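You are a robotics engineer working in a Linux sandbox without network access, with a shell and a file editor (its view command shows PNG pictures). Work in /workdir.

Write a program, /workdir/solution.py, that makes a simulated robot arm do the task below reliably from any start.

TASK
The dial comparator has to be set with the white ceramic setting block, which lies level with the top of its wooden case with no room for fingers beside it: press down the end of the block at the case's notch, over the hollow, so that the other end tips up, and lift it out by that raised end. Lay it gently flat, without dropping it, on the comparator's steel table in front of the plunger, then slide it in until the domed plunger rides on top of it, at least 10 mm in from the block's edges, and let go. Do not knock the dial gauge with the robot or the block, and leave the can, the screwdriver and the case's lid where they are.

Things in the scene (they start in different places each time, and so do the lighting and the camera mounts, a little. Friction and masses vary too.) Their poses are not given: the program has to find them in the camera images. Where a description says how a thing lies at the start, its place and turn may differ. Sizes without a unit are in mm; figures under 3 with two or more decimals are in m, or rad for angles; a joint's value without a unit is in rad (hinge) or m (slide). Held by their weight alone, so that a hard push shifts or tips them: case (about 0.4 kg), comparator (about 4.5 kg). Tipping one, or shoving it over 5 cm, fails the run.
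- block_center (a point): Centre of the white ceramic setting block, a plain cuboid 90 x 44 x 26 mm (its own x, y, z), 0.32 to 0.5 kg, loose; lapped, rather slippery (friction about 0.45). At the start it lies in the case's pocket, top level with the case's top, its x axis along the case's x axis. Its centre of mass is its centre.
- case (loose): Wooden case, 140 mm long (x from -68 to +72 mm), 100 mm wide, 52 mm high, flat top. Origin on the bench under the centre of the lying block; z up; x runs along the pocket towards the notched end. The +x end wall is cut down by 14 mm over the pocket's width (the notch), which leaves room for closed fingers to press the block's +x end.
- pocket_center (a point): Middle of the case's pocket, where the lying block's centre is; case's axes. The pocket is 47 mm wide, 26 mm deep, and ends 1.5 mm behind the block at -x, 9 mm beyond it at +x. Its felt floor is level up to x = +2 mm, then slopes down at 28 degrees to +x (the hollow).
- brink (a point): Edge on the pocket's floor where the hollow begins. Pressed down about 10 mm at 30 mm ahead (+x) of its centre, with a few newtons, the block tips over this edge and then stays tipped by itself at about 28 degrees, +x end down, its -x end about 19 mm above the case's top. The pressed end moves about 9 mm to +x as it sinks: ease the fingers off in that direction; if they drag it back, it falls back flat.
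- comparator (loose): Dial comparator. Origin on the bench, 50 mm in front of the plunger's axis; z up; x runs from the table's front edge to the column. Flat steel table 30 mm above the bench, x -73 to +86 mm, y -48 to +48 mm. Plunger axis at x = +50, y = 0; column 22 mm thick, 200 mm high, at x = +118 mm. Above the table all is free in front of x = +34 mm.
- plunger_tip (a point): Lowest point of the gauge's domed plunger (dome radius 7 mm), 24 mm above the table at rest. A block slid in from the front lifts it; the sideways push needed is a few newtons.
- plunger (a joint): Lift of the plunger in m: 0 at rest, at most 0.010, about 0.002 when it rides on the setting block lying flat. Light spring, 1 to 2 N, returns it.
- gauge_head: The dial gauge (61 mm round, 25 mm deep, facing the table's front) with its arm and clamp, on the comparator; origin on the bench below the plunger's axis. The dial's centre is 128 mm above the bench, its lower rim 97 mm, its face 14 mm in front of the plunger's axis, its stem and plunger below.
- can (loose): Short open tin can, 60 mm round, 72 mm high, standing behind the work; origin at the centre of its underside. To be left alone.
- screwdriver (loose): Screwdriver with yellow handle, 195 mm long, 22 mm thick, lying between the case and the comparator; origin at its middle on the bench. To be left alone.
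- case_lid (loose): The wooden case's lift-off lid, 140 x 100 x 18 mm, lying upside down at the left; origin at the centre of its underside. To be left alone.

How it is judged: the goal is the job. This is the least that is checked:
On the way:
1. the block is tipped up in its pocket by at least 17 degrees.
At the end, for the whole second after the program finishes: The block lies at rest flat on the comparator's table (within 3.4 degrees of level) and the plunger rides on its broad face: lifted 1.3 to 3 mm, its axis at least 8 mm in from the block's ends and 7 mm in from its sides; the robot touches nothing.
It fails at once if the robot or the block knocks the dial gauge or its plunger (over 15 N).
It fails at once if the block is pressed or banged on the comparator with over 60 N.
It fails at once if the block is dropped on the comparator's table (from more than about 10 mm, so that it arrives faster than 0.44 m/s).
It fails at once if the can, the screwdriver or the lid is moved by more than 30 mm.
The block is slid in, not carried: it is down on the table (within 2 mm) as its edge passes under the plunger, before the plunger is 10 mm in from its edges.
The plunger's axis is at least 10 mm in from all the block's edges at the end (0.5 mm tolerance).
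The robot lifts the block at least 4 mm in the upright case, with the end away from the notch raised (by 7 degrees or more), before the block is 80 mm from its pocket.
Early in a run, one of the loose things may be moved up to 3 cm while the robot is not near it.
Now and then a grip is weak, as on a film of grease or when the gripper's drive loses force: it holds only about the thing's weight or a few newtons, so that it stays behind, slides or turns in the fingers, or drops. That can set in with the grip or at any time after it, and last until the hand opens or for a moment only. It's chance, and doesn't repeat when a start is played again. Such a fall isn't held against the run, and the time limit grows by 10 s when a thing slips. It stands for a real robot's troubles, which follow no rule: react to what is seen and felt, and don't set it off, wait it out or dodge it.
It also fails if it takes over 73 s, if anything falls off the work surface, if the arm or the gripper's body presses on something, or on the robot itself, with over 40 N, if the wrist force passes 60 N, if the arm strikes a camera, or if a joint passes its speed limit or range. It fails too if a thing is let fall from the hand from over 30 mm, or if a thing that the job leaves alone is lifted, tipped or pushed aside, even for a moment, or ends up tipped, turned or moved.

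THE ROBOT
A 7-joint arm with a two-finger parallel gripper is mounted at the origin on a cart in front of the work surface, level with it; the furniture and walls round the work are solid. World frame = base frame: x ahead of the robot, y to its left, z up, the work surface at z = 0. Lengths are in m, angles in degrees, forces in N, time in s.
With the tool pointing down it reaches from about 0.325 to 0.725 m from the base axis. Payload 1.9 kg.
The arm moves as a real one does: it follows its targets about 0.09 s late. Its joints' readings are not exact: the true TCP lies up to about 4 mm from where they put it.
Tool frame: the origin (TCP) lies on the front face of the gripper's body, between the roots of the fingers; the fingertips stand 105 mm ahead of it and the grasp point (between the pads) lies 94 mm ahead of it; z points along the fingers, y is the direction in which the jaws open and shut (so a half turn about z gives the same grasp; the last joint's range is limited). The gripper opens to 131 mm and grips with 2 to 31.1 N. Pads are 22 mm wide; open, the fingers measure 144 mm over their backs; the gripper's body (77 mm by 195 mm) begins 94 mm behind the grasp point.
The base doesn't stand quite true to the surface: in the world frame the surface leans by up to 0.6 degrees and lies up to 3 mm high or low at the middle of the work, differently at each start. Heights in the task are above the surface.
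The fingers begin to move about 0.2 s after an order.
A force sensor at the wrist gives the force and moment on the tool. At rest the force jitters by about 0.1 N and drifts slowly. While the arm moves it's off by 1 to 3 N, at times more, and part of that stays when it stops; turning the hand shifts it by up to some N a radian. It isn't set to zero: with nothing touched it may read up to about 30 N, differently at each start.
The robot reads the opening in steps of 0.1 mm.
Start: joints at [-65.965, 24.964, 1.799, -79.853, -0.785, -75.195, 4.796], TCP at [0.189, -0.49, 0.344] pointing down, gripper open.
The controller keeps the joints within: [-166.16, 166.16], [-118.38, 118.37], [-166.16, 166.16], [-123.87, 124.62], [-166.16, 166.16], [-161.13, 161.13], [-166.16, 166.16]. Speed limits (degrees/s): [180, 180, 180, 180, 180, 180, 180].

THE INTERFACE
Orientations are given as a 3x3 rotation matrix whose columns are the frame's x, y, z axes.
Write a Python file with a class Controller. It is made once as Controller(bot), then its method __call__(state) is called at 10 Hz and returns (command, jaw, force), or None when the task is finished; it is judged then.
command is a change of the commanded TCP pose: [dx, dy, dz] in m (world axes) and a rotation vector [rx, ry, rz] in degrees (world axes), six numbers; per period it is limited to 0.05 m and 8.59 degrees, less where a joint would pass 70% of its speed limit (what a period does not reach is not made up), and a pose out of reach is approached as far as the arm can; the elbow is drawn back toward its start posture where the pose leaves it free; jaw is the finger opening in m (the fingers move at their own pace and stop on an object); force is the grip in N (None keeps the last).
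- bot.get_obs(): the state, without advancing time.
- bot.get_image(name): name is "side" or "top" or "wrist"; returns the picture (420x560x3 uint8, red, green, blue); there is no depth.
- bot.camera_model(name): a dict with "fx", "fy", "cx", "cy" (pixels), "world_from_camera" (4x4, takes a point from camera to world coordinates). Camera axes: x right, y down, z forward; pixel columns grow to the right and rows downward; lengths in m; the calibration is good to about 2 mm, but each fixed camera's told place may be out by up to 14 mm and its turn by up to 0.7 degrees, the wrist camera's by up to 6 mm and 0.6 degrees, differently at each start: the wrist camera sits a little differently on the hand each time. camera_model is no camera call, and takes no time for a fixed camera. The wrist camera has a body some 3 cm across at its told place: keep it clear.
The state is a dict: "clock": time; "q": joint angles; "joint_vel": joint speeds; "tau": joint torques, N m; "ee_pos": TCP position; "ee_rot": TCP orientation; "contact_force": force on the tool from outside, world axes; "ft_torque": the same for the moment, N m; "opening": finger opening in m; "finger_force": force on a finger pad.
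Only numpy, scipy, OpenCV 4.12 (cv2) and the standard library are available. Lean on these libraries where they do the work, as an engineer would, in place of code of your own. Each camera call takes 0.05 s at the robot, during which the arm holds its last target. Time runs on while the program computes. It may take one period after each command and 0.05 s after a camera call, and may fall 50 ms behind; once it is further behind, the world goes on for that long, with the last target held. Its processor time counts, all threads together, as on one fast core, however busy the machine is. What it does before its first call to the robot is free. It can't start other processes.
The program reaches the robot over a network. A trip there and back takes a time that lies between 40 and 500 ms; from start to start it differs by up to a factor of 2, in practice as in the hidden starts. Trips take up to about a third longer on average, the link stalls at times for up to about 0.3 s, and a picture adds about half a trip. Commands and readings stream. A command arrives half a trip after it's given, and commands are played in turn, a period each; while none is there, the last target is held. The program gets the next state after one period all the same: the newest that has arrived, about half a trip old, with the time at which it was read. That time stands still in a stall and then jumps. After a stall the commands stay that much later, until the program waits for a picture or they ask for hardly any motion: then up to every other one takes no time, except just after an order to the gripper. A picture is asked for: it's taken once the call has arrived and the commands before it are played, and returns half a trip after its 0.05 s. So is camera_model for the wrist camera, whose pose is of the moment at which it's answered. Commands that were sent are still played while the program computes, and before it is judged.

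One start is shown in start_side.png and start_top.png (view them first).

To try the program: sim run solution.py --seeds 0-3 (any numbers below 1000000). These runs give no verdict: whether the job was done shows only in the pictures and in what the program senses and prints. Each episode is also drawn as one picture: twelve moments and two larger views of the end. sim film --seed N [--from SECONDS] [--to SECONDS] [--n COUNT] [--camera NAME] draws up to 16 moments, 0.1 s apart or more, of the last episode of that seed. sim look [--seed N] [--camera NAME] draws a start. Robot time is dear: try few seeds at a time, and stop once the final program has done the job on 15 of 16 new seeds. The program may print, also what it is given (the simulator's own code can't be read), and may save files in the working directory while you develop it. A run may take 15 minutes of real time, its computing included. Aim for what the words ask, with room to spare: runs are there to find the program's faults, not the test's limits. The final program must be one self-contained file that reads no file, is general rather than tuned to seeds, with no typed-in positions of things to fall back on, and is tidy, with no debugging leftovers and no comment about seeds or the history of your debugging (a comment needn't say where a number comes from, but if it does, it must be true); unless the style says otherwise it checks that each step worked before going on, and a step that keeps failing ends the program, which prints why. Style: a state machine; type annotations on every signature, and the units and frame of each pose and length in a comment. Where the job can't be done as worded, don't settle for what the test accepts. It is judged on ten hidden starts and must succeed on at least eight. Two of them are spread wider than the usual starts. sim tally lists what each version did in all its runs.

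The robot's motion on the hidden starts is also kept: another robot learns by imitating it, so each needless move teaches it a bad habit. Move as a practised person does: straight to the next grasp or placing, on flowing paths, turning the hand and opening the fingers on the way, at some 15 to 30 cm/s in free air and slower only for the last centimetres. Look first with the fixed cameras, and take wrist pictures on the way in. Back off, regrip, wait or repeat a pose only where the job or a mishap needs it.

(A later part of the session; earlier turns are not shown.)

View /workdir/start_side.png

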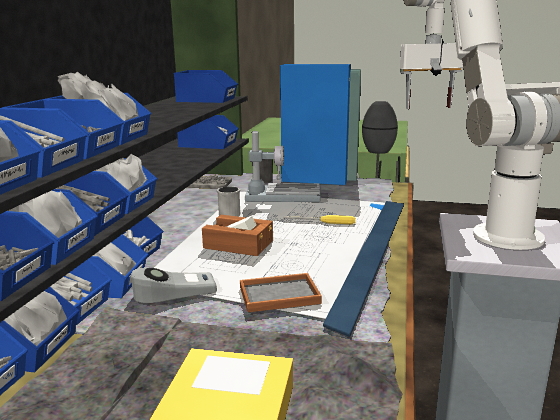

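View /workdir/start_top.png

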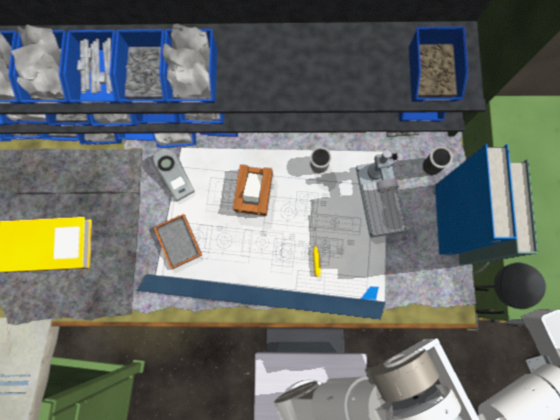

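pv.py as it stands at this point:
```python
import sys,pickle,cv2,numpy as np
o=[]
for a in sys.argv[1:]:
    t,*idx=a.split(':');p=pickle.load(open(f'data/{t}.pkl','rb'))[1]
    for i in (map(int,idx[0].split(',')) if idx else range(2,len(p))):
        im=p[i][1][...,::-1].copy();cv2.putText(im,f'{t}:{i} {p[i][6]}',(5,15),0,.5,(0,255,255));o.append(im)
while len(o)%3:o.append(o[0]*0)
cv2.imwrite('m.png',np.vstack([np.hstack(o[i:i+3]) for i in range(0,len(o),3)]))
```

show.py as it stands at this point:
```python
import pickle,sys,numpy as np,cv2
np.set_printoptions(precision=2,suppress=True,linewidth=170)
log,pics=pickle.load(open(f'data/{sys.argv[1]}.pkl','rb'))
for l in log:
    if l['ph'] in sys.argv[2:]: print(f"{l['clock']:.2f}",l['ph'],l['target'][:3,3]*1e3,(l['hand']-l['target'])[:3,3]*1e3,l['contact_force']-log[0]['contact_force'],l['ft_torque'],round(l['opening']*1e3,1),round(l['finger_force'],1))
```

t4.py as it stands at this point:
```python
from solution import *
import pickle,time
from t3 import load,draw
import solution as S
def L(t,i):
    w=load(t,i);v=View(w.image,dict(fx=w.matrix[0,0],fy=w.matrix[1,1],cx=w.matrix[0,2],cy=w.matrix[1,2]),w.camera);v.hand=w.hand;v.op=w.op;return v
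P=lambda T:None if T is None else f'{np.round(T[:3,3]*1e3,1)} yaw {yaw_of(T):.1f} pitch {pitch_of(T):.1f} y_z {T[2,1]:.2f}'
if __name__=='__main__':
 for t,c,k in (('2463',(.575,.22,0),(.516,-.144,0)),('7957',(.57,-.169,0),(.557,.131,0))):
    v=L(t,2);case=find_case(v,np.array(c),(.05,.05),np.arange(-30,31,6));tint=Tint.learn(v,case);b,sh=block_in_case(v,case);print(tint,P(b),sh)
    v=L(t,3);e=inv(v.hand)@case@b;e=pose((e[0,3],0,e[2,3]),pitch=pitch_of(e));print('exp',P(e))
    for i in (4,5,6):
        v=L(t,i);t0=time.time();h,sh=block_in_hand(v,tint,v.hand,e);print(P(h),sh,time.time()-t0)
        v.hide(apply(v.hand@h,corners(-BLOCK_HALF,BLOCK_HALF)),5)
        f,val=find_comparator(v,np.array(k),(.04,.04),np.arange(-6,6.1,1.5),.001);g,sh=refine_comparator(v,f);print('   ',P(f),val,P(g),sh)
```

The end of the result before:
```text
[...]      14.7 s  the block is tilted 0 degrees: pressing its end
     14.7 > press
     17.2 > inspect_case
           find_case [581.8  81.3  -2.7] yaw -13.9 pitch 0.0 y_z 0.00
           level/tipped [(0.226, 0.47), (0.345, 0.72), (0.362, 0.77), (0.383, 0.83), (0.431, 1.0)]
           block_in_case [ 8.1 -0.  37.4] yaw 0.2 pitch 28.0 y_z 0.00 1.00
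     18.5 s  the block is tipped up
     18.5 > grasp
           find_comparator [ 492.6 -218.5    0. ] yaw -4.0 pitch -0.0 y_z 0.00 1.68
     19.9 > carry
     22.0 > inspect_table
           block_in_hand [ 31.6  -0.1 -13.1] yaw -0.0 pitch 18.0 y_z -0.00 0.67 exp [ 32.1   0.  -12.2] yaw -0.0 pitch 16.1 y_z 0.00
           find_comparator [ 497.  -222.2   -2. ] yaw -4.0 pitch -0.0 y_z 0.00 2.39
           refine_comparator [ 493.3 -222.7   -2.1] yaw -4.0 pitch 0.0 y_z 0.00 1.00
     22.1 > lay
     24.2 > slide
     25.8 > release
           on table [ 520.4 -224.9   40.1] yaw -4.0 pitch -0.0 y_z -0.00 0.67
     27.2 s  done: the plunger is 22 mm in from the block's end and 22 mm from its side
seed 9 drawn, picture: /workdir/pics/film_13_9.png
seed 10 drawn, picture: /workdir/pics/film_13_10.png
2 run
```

```bash
cd /workdir; cat > weak.py <<'E'

_D=Controller
class Controller(_D):
    w=0;n=0
    def meddle(s,r):
        ph,after,dur,f=MODE
        if s.w==0 and s.ph==ph:
            s.n+=1
            if s.n>after: s.w=1;s.n=0;print('   WEAK',s.arm.state['clock'])
        if s.w==1:
            s.n+=1
            if s.n>dur or (r[1]>.05 and s.n>1 and s.ph!='grasp'): s.w=2
            else: return r[0],r[1],f
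        return r
E
cat > rw.sh <<'E'
# seed mode
(cat dev.py weak.py; echo "MODE=$2") > w_$1.py; sim run w_$1.py --seeds $1 | grep -v -e level/ -e calibrate -e '^1 run' -e printed; rm w_$1.py
E
sh rw.sh 11 "('carry',0,99,2)"; sh rw.sh 12 "('carry',8,99,2)"; sh rw.sh 13 "('carry',9,1,2)"; sh rw.sh 14 "('slide',2,99,2)"
```

```text
seed 11: ran (17.23 s, 0.38 s of it while the program computed)
  peaks (forces smoothed over 0.04 s; joint_speed as a share of its limit): {'wrist_N': 14.58, 'joint_speed': 0.33}
    tag 0810
      0.0 > survey
           find_case [575.6 100.3 -13. ] yaw -17.6 pitch -0.0 y_z 0.00
           find_comparator [ 432.6 -259.4    0. ] yaw -4.0 pitch -0.0 y_z 0.00 1.94
      0.6 > inspect_case
           find_case [586.5 102.6  -6.4] yaw -18.8 pitch -0.0 y_z -0.00
           block_in_case [ 7.9  0.1 37.6] yaw -0.1 pitch 28.0 y_z -0.00 1.00
      4.2 s  the block is tipped up already: no press
      4.2 > grasp
           find_comparator [ 409.9 -247.6    0. ] yaw -7.0 pitch -0.0 y_z 0.00 2.09
      5.6 > carry
       WEAK 5.5667
      6.0 s  the block has left the fingers
      6.0 > inspect_case
           find_case [586.2 102.2  -6.9] yaw -18.8 pitch -0.0 y_z -0.00
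           block_in_case [ 7.8 -0.4 37.6] yaw 0.1 pitch 28.0 y_z 0.00 1.00
      7.1 s  the block is tipped up already: no press
      7.1 > grasp
           find_comparator [ 409.9 -247.6    0. ] yaw -7.0 pitch -0.0 y_z 0.00 2.10
      8.4 > carry
     10.8 > inspect_table
           block_in_hand [ 31.6   0.3 -11.4] yaw -0.0 pitch 14.7 y_z -0.00 0.68 exp [ 32.4   0.  -11.4] yaw -0.0 pitch 14.1 y_z 0.00
           find_comparator [ 423.5 -247.6   -6.4] yaw -5.5 pitch -0.0 y_z 0.00 2.32
           refine_comparator [ 420.5 -247.3   -3.8] yaw -6.1 pitch 0.0 y_z -0.00 1.00
     10.9 > lay
     13.1 > slide
     14.7 > release
           on table [ 447.4 -251.    38.5] yaw -6.3 pitch -0.0 y_z -0.00 0.7
     15.9 s  done: the plunger is 22 mm in from the block's end and 21 mm from its side
seed 11 drawn, picture: /workdir/pics/film_14_11.png
seed 12: ran (19.78 s, 1.27 s of it while the program computed)
  peaks (forces smoothed over 0.04 s; joint_speed as a share of its limit): {'wrist_N': 15.89, 'joint_speed': 0.24}
    tag 0415
      0.0 > survey
           find_case [ 496.7 -273.4  -11.7] yaw -13.9 pitch -0.0 y_z -0.00
           find_comparator [496.6 203.2   0. ] yaw -32.0 pitch -0.0 y_z 0.00 1.47
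      0.5 > inspect_case
           find_case [ 496.7 -276.7   -0.2] yaw -12.9 pitch -0.0 y_z -0.00
           block_in_case [ 7.9  0.1 37.6] yaw 0.2 pitch 28.0 y_z 0.00 1.00
      2.9 s  the block is tipped up already: no press
      2.9 > grasp
           find_comparator [485.4 213.7   0. ] yaw -32.0 pitch -0.0 y_z 0.00 1.35
      4.2 > carry
       WEAK 5.025
      5.2 s  the block has left the fingers
      5.2 > find_block
           loose_block [ 447.2 -126.6   11.4] yaw -41.4 pitch -0.0 y_z -0.00 0.49
      7.4 > pick
     10.6 > carry
     13.1 > inspect_table
           block_in_hand [29.1 -0.3 -3.5] yaw -0.0 pitch 9.7 y_z -0.00 0.56 exp [29.7  0.  -2.9] yaw -0.0 pitch 10.0 y_z 0.00
           find_comparator [481.2 203.6  -0.2] yaw -32.0 pitch -0.0 y_z 0.00 1.74
           refine_comparator [479.3 205.8  -0.9] yaw -31.6 pitch -0.0 y_z -0.00 1.00
     13.2 > lay
     15.5 > slide
     17.1 > release
           on table [503.3 190.6  41.5] yaw -31.8 pitch -0.0 y_z -0.00 0.55
     18.5 s  done: the plunger is 23 mm in from the block's end and 22 mm from its side
seed 12 drawn, picture: /workdir/pics/film_15_12.png
seed 13: ran (27.42 s, 2.63 s of it while the program computed)
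  peaks (forces smoothed over 0.04 s; joint_speed as a share of its limit): {'wrist_N': 14.05, 'joint_speed': 0.42}
    tag 2622
      0.0 > survey
           find_case [524.4 -95.2 -11.9] yaw -10.2 pitch -0.0 y_z -0.00
           find_comparator [583.9 118.2   0. ] yaw -16.0 pitch -0.0 y_z 0.00 1.61
      0.5 > inspect_case
           find_case [508.7 -99.6  -3. ] yaw -9.5 pitch -0.0 y_z -0.00
           block_in_case [ 7.9  0.  37.6] yaw -0.0 pitch 28.0 y_z -0.00 1.00
      4.1 s  the block is tipped up already: no press
      4.1 > grasp
           find_comparator [579.3  91.5   0. ] yaw -16.0 pitch -0.0 y_z 0.00 1.77
      5.4 > carry
       WEAK 6.2833
      6.5 s  the block has left the fingers
      6.5 > find_block
           loose_block [434.8   2.8   7.5] yaw -17.6 pitch -0.2 y_z 0.00 0.46
      8.8 > pick
     12.2 > carry
     12.7 s  the block has left the fingers
     12.7 > find_block
           loose_block [434.3   2.3   7.6] yaw -17.6 pitch -0.1 y_z -0.00 0.46
     15.2 > pick
     18.5 > carry
     20.1 > inspect_table
           block_in_hand [29.4  0.3  0.9] yaw -0.2 pitch 2.6 y_z -0.00 0.57 exp [30.5  0.   0.8] yaw -0.0 pitch 3.0 y_z 0.00
           find_comparator [565.7  84.6  -3. ] yaw -16.0 pitch -0.0 y_z 0.00 1.85
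           refine_comparator [562.8  85.2  -2. ] yaw -16.0 pitch -0.0 y_z 0.00 1.00
     20.3 > lay
     22.8 > slide
     24.3 > release
           on table [589.3  77.5  40.4] yaw -15.8 pitch -0.0 y_z -0.00 0.57
     26.1 s  done: the plunger is 23 mm in from the block's end and 22 mm from its side
seed 13 drawn, picture: /workdir/pics/film_16_13.png
seed 14: ran (14.02 s, 0.25 s of it while the program computed)
  peaks (forces smoothed over 0.04 s; joint_speed as a share of its limit): {'wrist_N': 12.47, 'joint_speed': 0.28}
    tag 6133
      0.0 > survey
           find_case [606.1 -58.6 -14.2] yaw 14.4 pitch -0.0 y_z -0.00
           find_comparator [587.4 230.7   0. ] yaw 20.0 pitch -0.0 y_z 0.00 2.03
      0.4 > inspect_case
           find_case [601.2 -68.7  -2.8] yaw 14.6 pitch -0.0 y_z -0.00
           block_in_case [ 8.   0.  37.5] yaw -0.0 pitch 28.0 y_z -0.00 0.85
      4.3 s  the block is tipped up already: no press
      4.3 > grasp
           find_comparator [598.1 253.8   0. ] yaw 20.0 pitch -0.0 y_z 0.00 1.95
      5.6 > carry
      7.5 > inspect_table
           block_in_hand [ 32.1  -0.1 -12.1] yaw 0.1 pitch 17.0 y_z 0.00 0.68 exp [ 33.    0.  -11.5] yaw -0.0 pitch 16.0 y_z 0.00
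           find_comparator [599.9 239.5  -2.8] yaw 18.5 pitch -0.0 y_z 0.00 1.69
           refine_comparator [597.1 238.9  -2.6] yaw 18.9 pitch -0.0 y_z -0.00 1.00
      7.6 > lay
      9.8 > slide
       WEAK 9.9667
     11.4 > release
           on table [614.2 245.9  39.4] yaw 19.2 pitch -0.0 y_z -0.00 0.65
     12.7 s  done: the plunger is 13 mm in from the block's end and 21 mm from its side
seed 14 drawn, picture: /workdir/pics/film_17_14.png
```

```bash
cd /workdir; python3 pv.py 0415:4,5,6,7 2622:4,5,6,7,9 6133:4,5 0810:6; python3 show.py 2622 pick carry | sed -n 25,75p
```

View /workdir/m.png

View /workdir/pics/film_15_12.png

```text
11.31 pick [404.31  12.5   29.94] [-1.06  1.26 45.59] [0.9  0.77 1.15] [ 0.22  0.36 -1.12] 70.0 0.0
11.40 pick [405.03  12.28  16.16] [-1.12  1.47 43.67] [ 1.06 -0.4   0.58] [ 0.24  0.36 -1.12] 70.0 0.0
11.50 pick [405.46  12.15   8.02] [-0.7   0.93 34.87] [-0.12  0.65 -0.95] [ 0.23  0.38 -1.12] 70.0 0.0
11.61 pick [405.6   12.11   5.45] [-0.2   0.79 20.09] [ 0.35 -0.37 -0.9 ] [ 0.23  0.38 -1.11] 70.0 0.0
11.71 pick [405.6   12.11   5.45] [-0.02  0.57  7.82] [-0.04 -0.5  -0.86] [ 0.23  0.38 -1.12] 70.0 0.0
11.81 pick [405.6   12.11   5.45] [-0.    0.33  1.44] [-0.01  0.34 -0.23] [ 0.23  0.38 -1.12] 70.0 0.0
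11.91 pick [405.6   12.11   5.45] [ 0.45  0.69 -0.02] [ 0.55  0.01 -0.11] [ 0.23  0.36 -1.12] 70.0 0.0
12.01 pick [405.6   12.11   5.45] [0.56 0.09 0.18] [ 0.43 -0.19 -0.26] [ 0.22  0.36 -1.12] 69.2 0.0
12.11 pick [405.6   12.11   5.45] [ 0.32 -0.08  0.16] [ 0.5  -0.15 -0.03] [ 0.23  0.35 -1.12] 53.4 0.0
12.21 carry [405.6   12.11   8.19] [ 0.27  0.13 -2.64] [0.54 0.47 1.31] [ 0.43  0.27 -1.09] 43.8 30.9
12.30 carry [405.6   12.11  16.42] [  0.28   0.14 -10.88] [0.31 0.39 1.73] [ 0.45  0.31 -1.1 ] 43.8 30.9
12.41 carry [405.6   12.11  30.46] [  0.13   0.23 -24.82] [ 1.52  0.69 -2.22] [ 0.33  0.14 -1.08] 43.9 23.8
12.51 carry [405.6   12.1   50.26] [ -1.96   0.08 -40.85] [ 0.74  0.56 -2.55] [ 0.42  0.32 -1.07] 43.8 23.0
12.60 carry [405.64  12.1   73.1 ] [ -1.72  -0.   -54.21] [ 0.24  1.33 -3.39] [ 0.36  0.33 -1.08] 43.7 23.0
15.03 pick [405.53 -45.79 198.65] [ 0.21 -1.71  1.64] [ 0.3  -0.34 -0.17] [ 0.18  0.41 -1.21] 125.0 0.0
16.52 pick [404.83 -40.11 193.23] [ 0.87 -7.54  6.8 ] [ 0.27  0.1  -0.03] [ 0.18  0.41 -1.2 ] 125.0 0.0
16.63 pick [403.6  -30.18 183.71] [  2.64 -16.6   15.49] [ 0.63 -0.44  0.18] [ 0.17  0.4  -1.2 ] 125.0 0.0
16.73 pick [402.11 -18.08 172.07] [  3.34 -23.97  22.42] [ 0.84 -0.32  0.06] [ 0.16  0.42 -1.19] 119.0 0.0
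16.83 pick [400.62  -5.87 159.94] [  3.73 -27.2   26.06] [-0.34 -0.02 -0.39] [ 0.17  0.41 -1.2 ] 100.0 0.0
16.93 pick [399.41   4.92 147.12] [  3.52 -26.3   27.8 ] [ 2.45 -1.04  1.67] [ 0.19  0.41 -1.19] 78.8 0.0
17.03 pick [399.1   10.83 132.72] [  2.38 -19.87  30.14] [ 1.15  1.58 -1.07] [ 0.2   0.4  -1.19] 71.1 0.0
17.13 pick [399.62  12.56 115.77] [  0.74 -10.24  34.41] [-0.19 -0.31 -0.02] [ 0.22  0.4  -1.18] 70.1 0.0
17.23 pick [400.41  12.82  98.51] [-0.31 -3.21 37.72] [-0.02  0.13  1.5 ] [ 0.2   0.4  -1.16] 70.0 0.0
17.33 pick [401.25  12.71  81.33] [-0.66  0.52 38.55] [1.85 0.08 0.43] [ 0.23  0.38 -1.15] 70.0 0.0
17.43 pick [402.11  12.48  64.21] [-1.05  1.22 39.72] [ 0.05 -0.15  0.6 ] [ 0.22  0.38 -1.15] 70.0 0.0
17.53 pick [402.98  12.21  47.11] [-1.03  1.7  37.93] [-0.51 -1.3  -0.22] [ 0.22  0.38 -1.13] 70.0 0.0
17.63 pick [403.83  11.94  30.32] [-0.97  1.44 37.53] [-0.03 -0.74  0.62] [ 0.21  0.37 -1.12] 70.0 0.0
17.73 pick [404.54  11.71  16.38] [-0.82  1.49 34.24] [ 0.65 -0.51  0.12] [ 0.23  0.36 -1.12] 70.0 0.0
17.82 pick [404.95  11.58   8.14] [-0.48  1.39 26.95] [-1.45 -0.7   0.13] [ 0.22  0.36 -1.12] 70.0 0.0
17.93 pick [405.09  11.54   5.54] [-0.17  1.17 13.27] [-0.93 -0.02 -0.68] [ 0.23  0.36 -1.11] 70.0 0.0
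18.03 pick [405.09  11.54   5.54] [-0.17  0.86  3.32] [ 0.6  -0.53  0.03] [ 0.23  0.35 -1.11] 70.0 0.0
18.06 pick [405.09  11.54   5.54] [-0.22  0.73  1.82] [ 0.62 -0.43  0.13] [ 0.23  0.36 -1.12] 70.0 0.0
18.23 pick [405.09  11.54   5.54] [ 0.45  0.63 -0.4 ] [ 0.24 -0.08  0.07] [ 0.24  0.36 -1.11] 70.0 0.0
18.33 pick [405.09  11.54   5.54] [ 0.23  0.43 -0.57] [ 0.24  0.3  -0.15] [ 0.23  0.38 -1.12] 64.1 0.0
18.43 pick [405.09  11.54   5.54] [ 0.23 -0.02 -0.41] [ 0.51  0.01 -0.27] [ 0.22  0.36 -1.11] 45.0 0.0
18.52 carry [405.09  11.54   8.28] [ 0.22  0.02 -3.17] [ 0.65  0.3  -0.78] [ 0.32  0.31 -1.1 ] 43.8 31.0
18.63 carry [405.09  11.54  16.55] [  0.24   0.   -11.41] [ 1.09  0.21 -2.07] [ 0.31  0.22 -1.09] 43.8 31.0
18.73 carry [405.09  11.54  30.63] [ -0.69  -0.11 -25.28] [ 1.07 -0.24 -4.34] [ 0.3   0.32 -1.11] 43.8 31.0
18.82 carry [405.09  11.54  50.51] [ -4.34  -0.47 -42.63] [-0.5  -0.77 -6.13] [ 0.28  0.72 -1.14] 43.8 31.0
18.93 carry [405.13  11.53  73.4 ] [ -1.83  -0.26 -54.3 ] [ 1.45 -0.02 -6.91] [ 0.29  0.49 -1.11] 43.8 31.0
19.03 carry [405.29  11.49  96.81] [ -1.83  -0.08 -61.96] [ 0.8  -1.27 -6.18] [ 0.29  0.57 -1.12] 43.8 31.0
19.12 carry [406.    11.34 120.68] [ -2.78  -0.02 -67.12] [ 0.57  1.03 -4.52] [ 0.28  0.58 -1.12] 43.8 31.0
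19.23 carry [411.3   10.65 143.43] [ -7.43   0.79 -64.7 ] [ 0.48 -1.01 -3.31] [ 0.29  0.55 -1.12] 43.8 31.0
19.33 carry [429.37  11.46 143.17] [-25.51  -0.08 -40.91] [-0.23 -0.27 -2.54] [ 0.3   0.59 -1.12] 43.8 31.0
19.43 carry [449.63  18.9  134.28] [-44.26  -7.76  -8.31] [-0.02 -0.01 -5.12] [ 0.29  0.68 -1.12] 43.8 31.0
19.53 carry [463.02  30.92 127.58] [-47.55 -20.26  16.85] [-3.05 -0.97 -1.54] [ 0.25  0.76 -1.13] 43.8 31.0
19.63 carry [469.6   42.02 123.98] [-35.62 -29.71  18.83] [-0.24 -1.16 -2.54] [ 0.13  0.6  -1.15] 43.8 31.0
19.73 carry [472.19  48.82 122.44] [-21.47 -27.96  10.47] [ 0.61 -1.58 -5.62] [ 0.21  0.42 -1.13] 43.8 31.0
19.83 carry [472.83  50.91 122.04] [-10.79 -18.46   4.05] [ 0.74 -0.75 -4.81] [ 0.28  0.44 -1.12] 43.8 31.0
19.93 carry [472.83  50.91 122.04] [-4.36 -7.42  1.06] [ 0.61  1.29 -5.32] [ 0.38  0.49 -1.1 ] 43.8 31.0
20.03 carry [472.83  50.91 122.04] [-1.69 -1.38  0.1 ] [ 0.35  1.05 -5.27] [ 0.38  0.53 -1.12] 43.8 31.0
```

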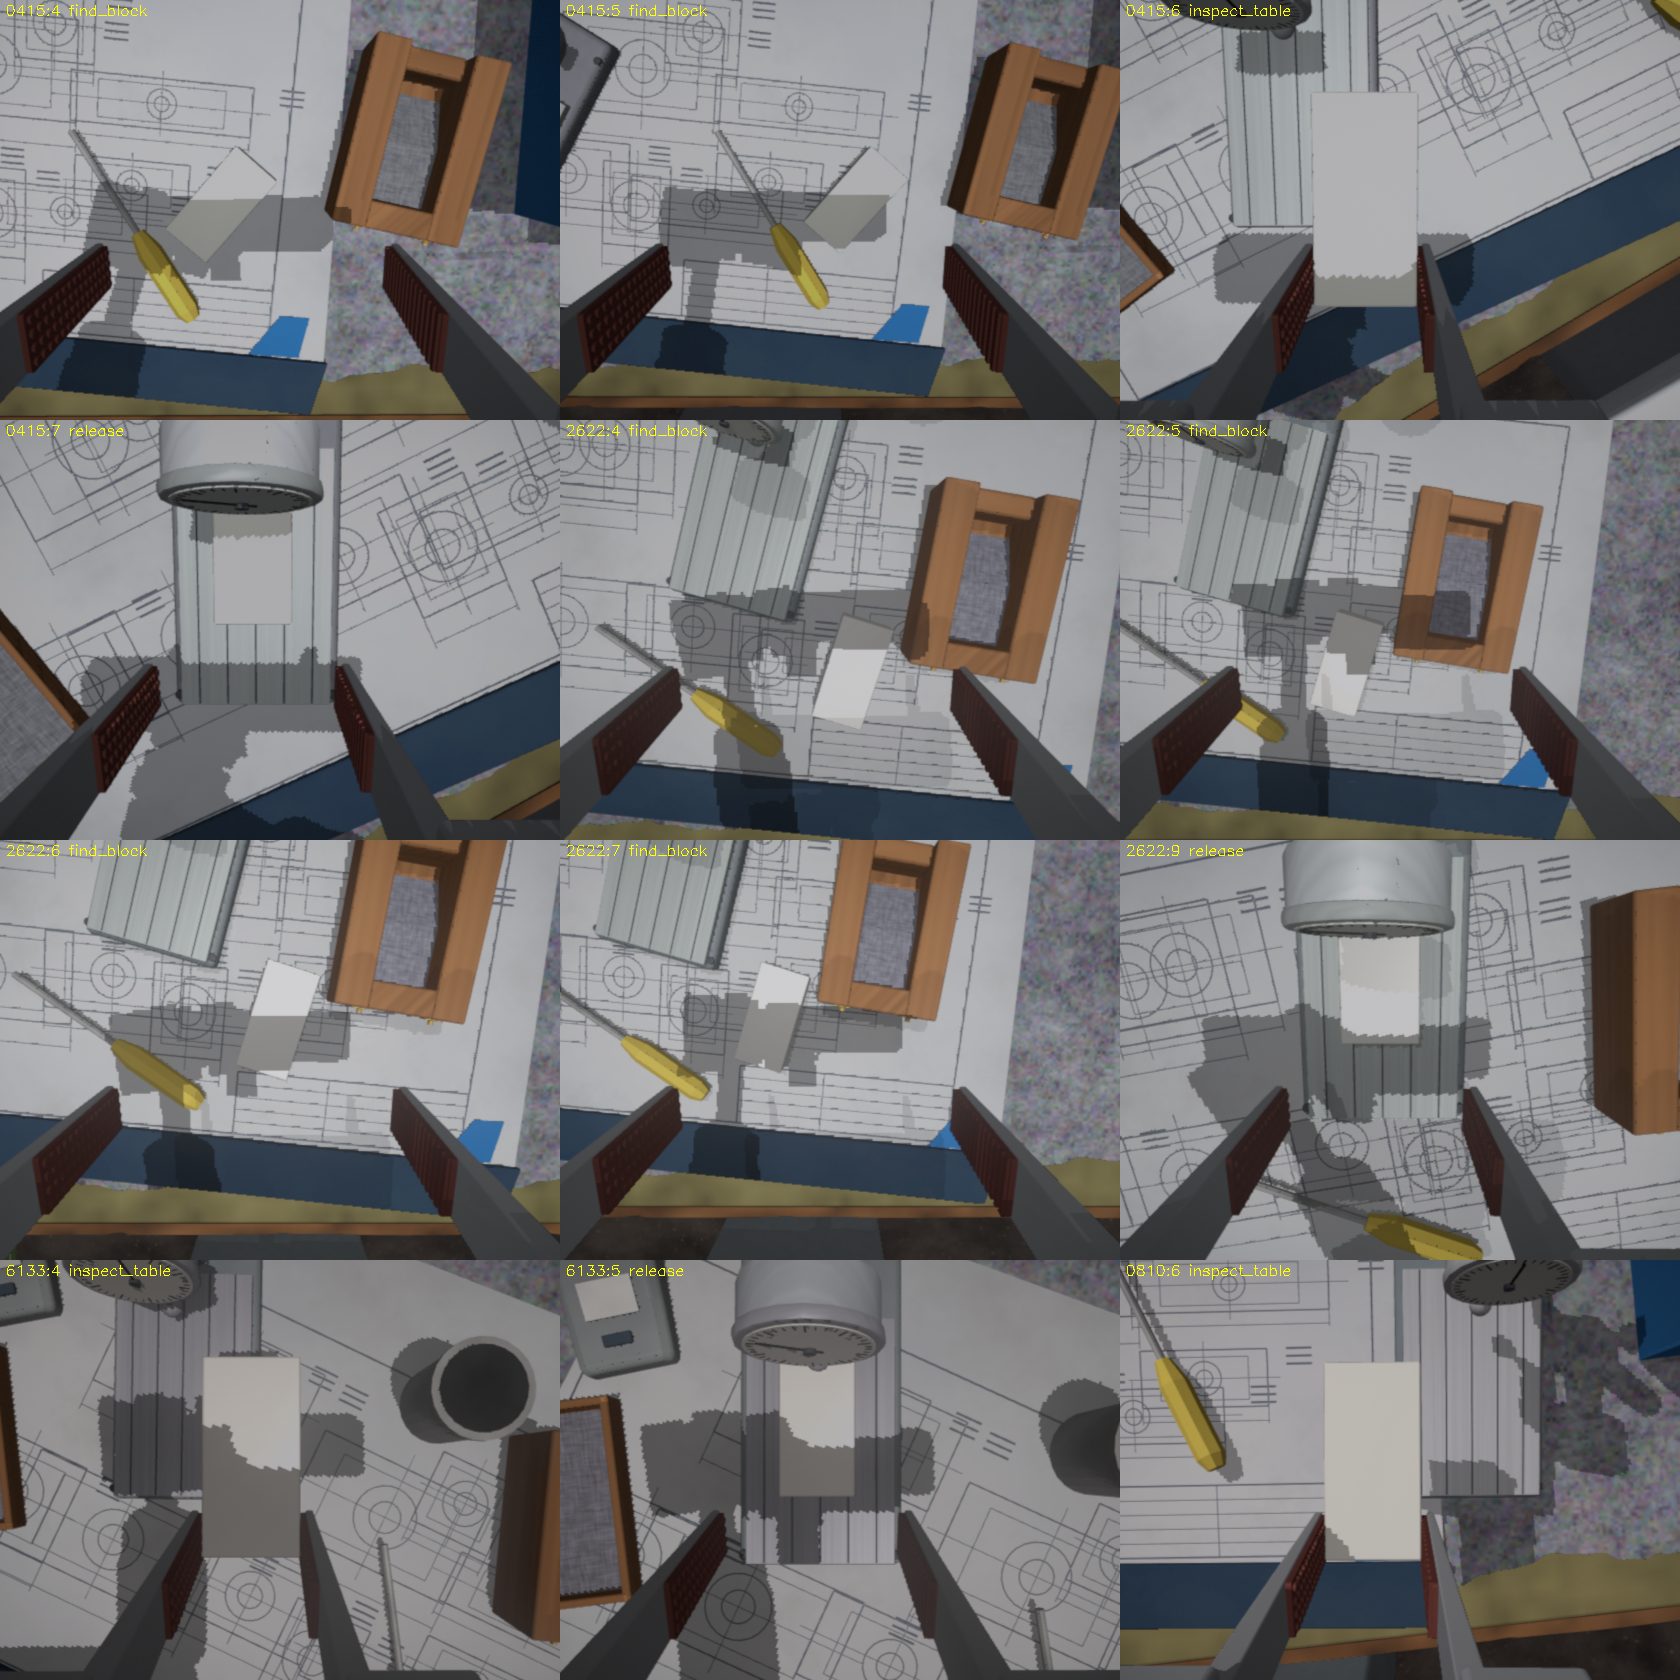

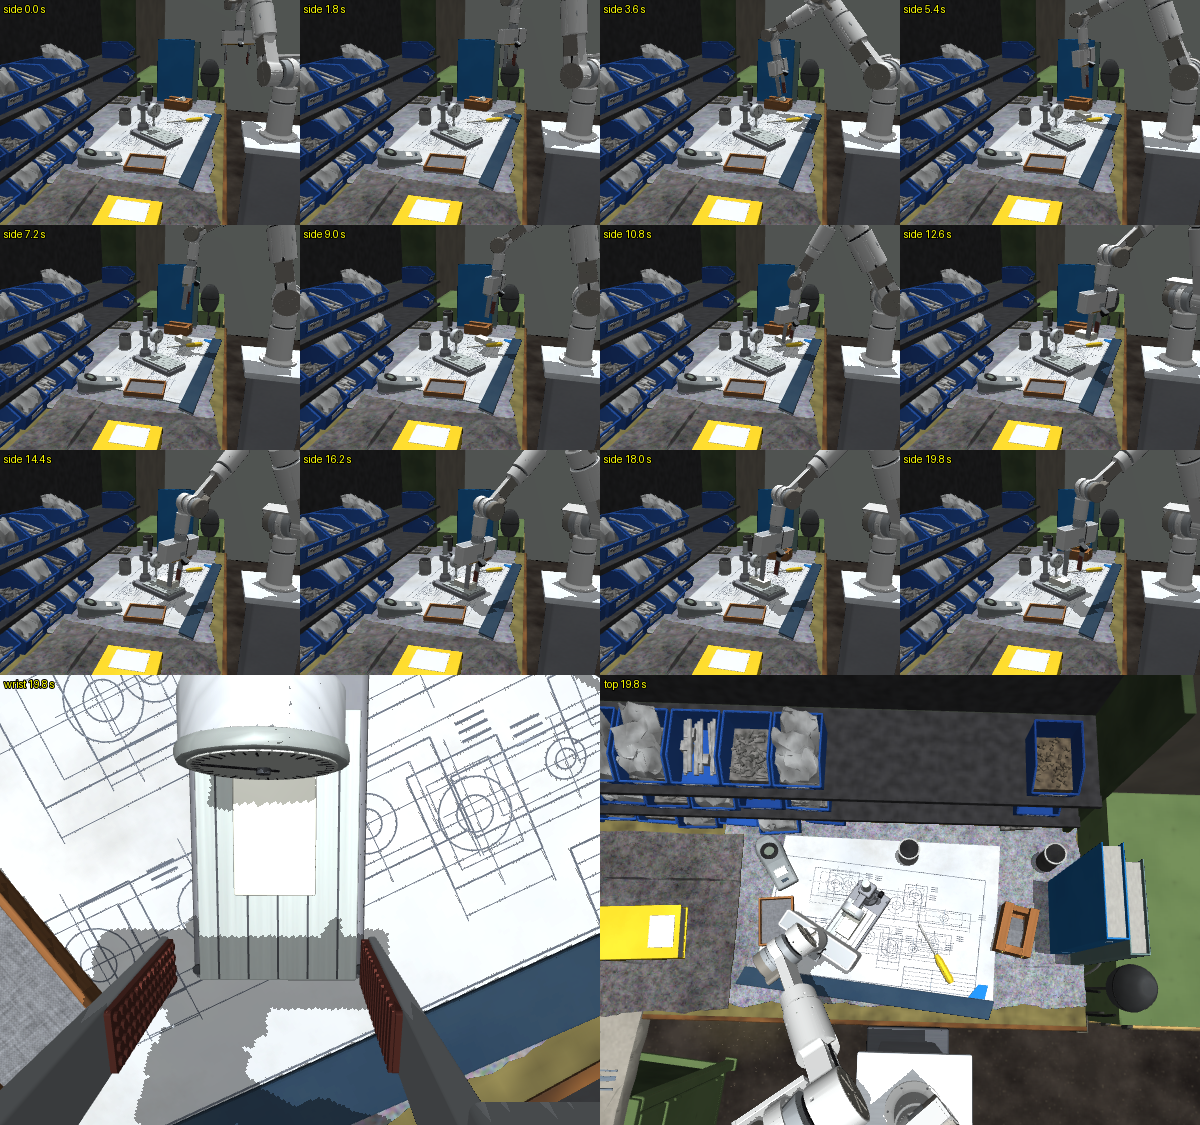

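```bash
cd /workdir; cat > t8.py <<'E'
from t4 import *
out=[]
for t,i in (('0810',6),('6133',4),('4531',-2),('9177',-2),('9309',4),('6881',-2)):
    log,pics=pickle.load(open(f'data/{t}.pkl','rb'));v=L(t,i);k=log[-1]['comp'];d=cv2.convertScaleAbs(v.image,alpha=1.4)
    u=v.project(apply(k,(.05,0,.061)));d=cv2.resize(d,None,fx=3,fy=3);cv2.circle(d,(u*3+1).astype(int).tolist(),34,(255,0,0),1)
    x=int(np.clip(u[0]*3-150,0,1380));out.append(d[:300,x:x+300])
o2=[]
for t,i in (('0415',2),('4778',2),('0810',-1)):
    v=L(t,i);d=v.image.copy()
    for y in (-.38,-.40,-.42):
        u=v.project(np.array([[.45,y,0],[.65,y,0]])).astype(int);cv2.line(d,u[0].tolist(),u[1].tolist(),(255,0,0))
    o2.append(cv2.resize(d,(600,450)))
cv2.imwrite('m.png',np.vstack([np.hstack(out),np.hstack(o2)])[...,::-1])
def stat(v,case):
    b,sh=block_in_case(v,case);uv=v.project(apply(case@b,BLOCK_INSIDE[1::2]*[1,.8,0]+[0,0,.013]))[None]
    print(round(pitch_of(b)),round(sh,2),'marks',sample(v.marks,uv).mean(),'ratio',np.median(sample(v.channels[2],uv))/np.median(v.channels[0][v.wood>.9]))
for t,i in (('2622',4),('2622',6),('0415',4),('2622',2),('0415',2),('4778',2),('2890',2),('6049',2)):
    log,pics=pickle.load(open(f'data/{t}.pkl','rb'));print(t,i);stat(L(t,i),log[70]['case'])
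E
python3 t8.py | grep -v level
```

View /workdir/m.png

```text
2622 4
0 0.53 marks 0.31560257 ratio 0.8737855
2622 6
0 0.43 marks 0.2672117 ratio 0.9226089
0415 4
0 0.45 marks 0.25202203 ratio 0.8611708
2622 2
28 1.0 marks 0.0 ratio 1.0070496
0415 2
28 1.0 marks 0.0 ratio 1.3345819
4778 2
28 0.65 marks 0.012987013 ratio 1.2745383
2890 2
28 1.0 marks 0.0 ratio 1.6230323
6049 2
28 1.0 marks 0.0 ratio 1.2810332
```

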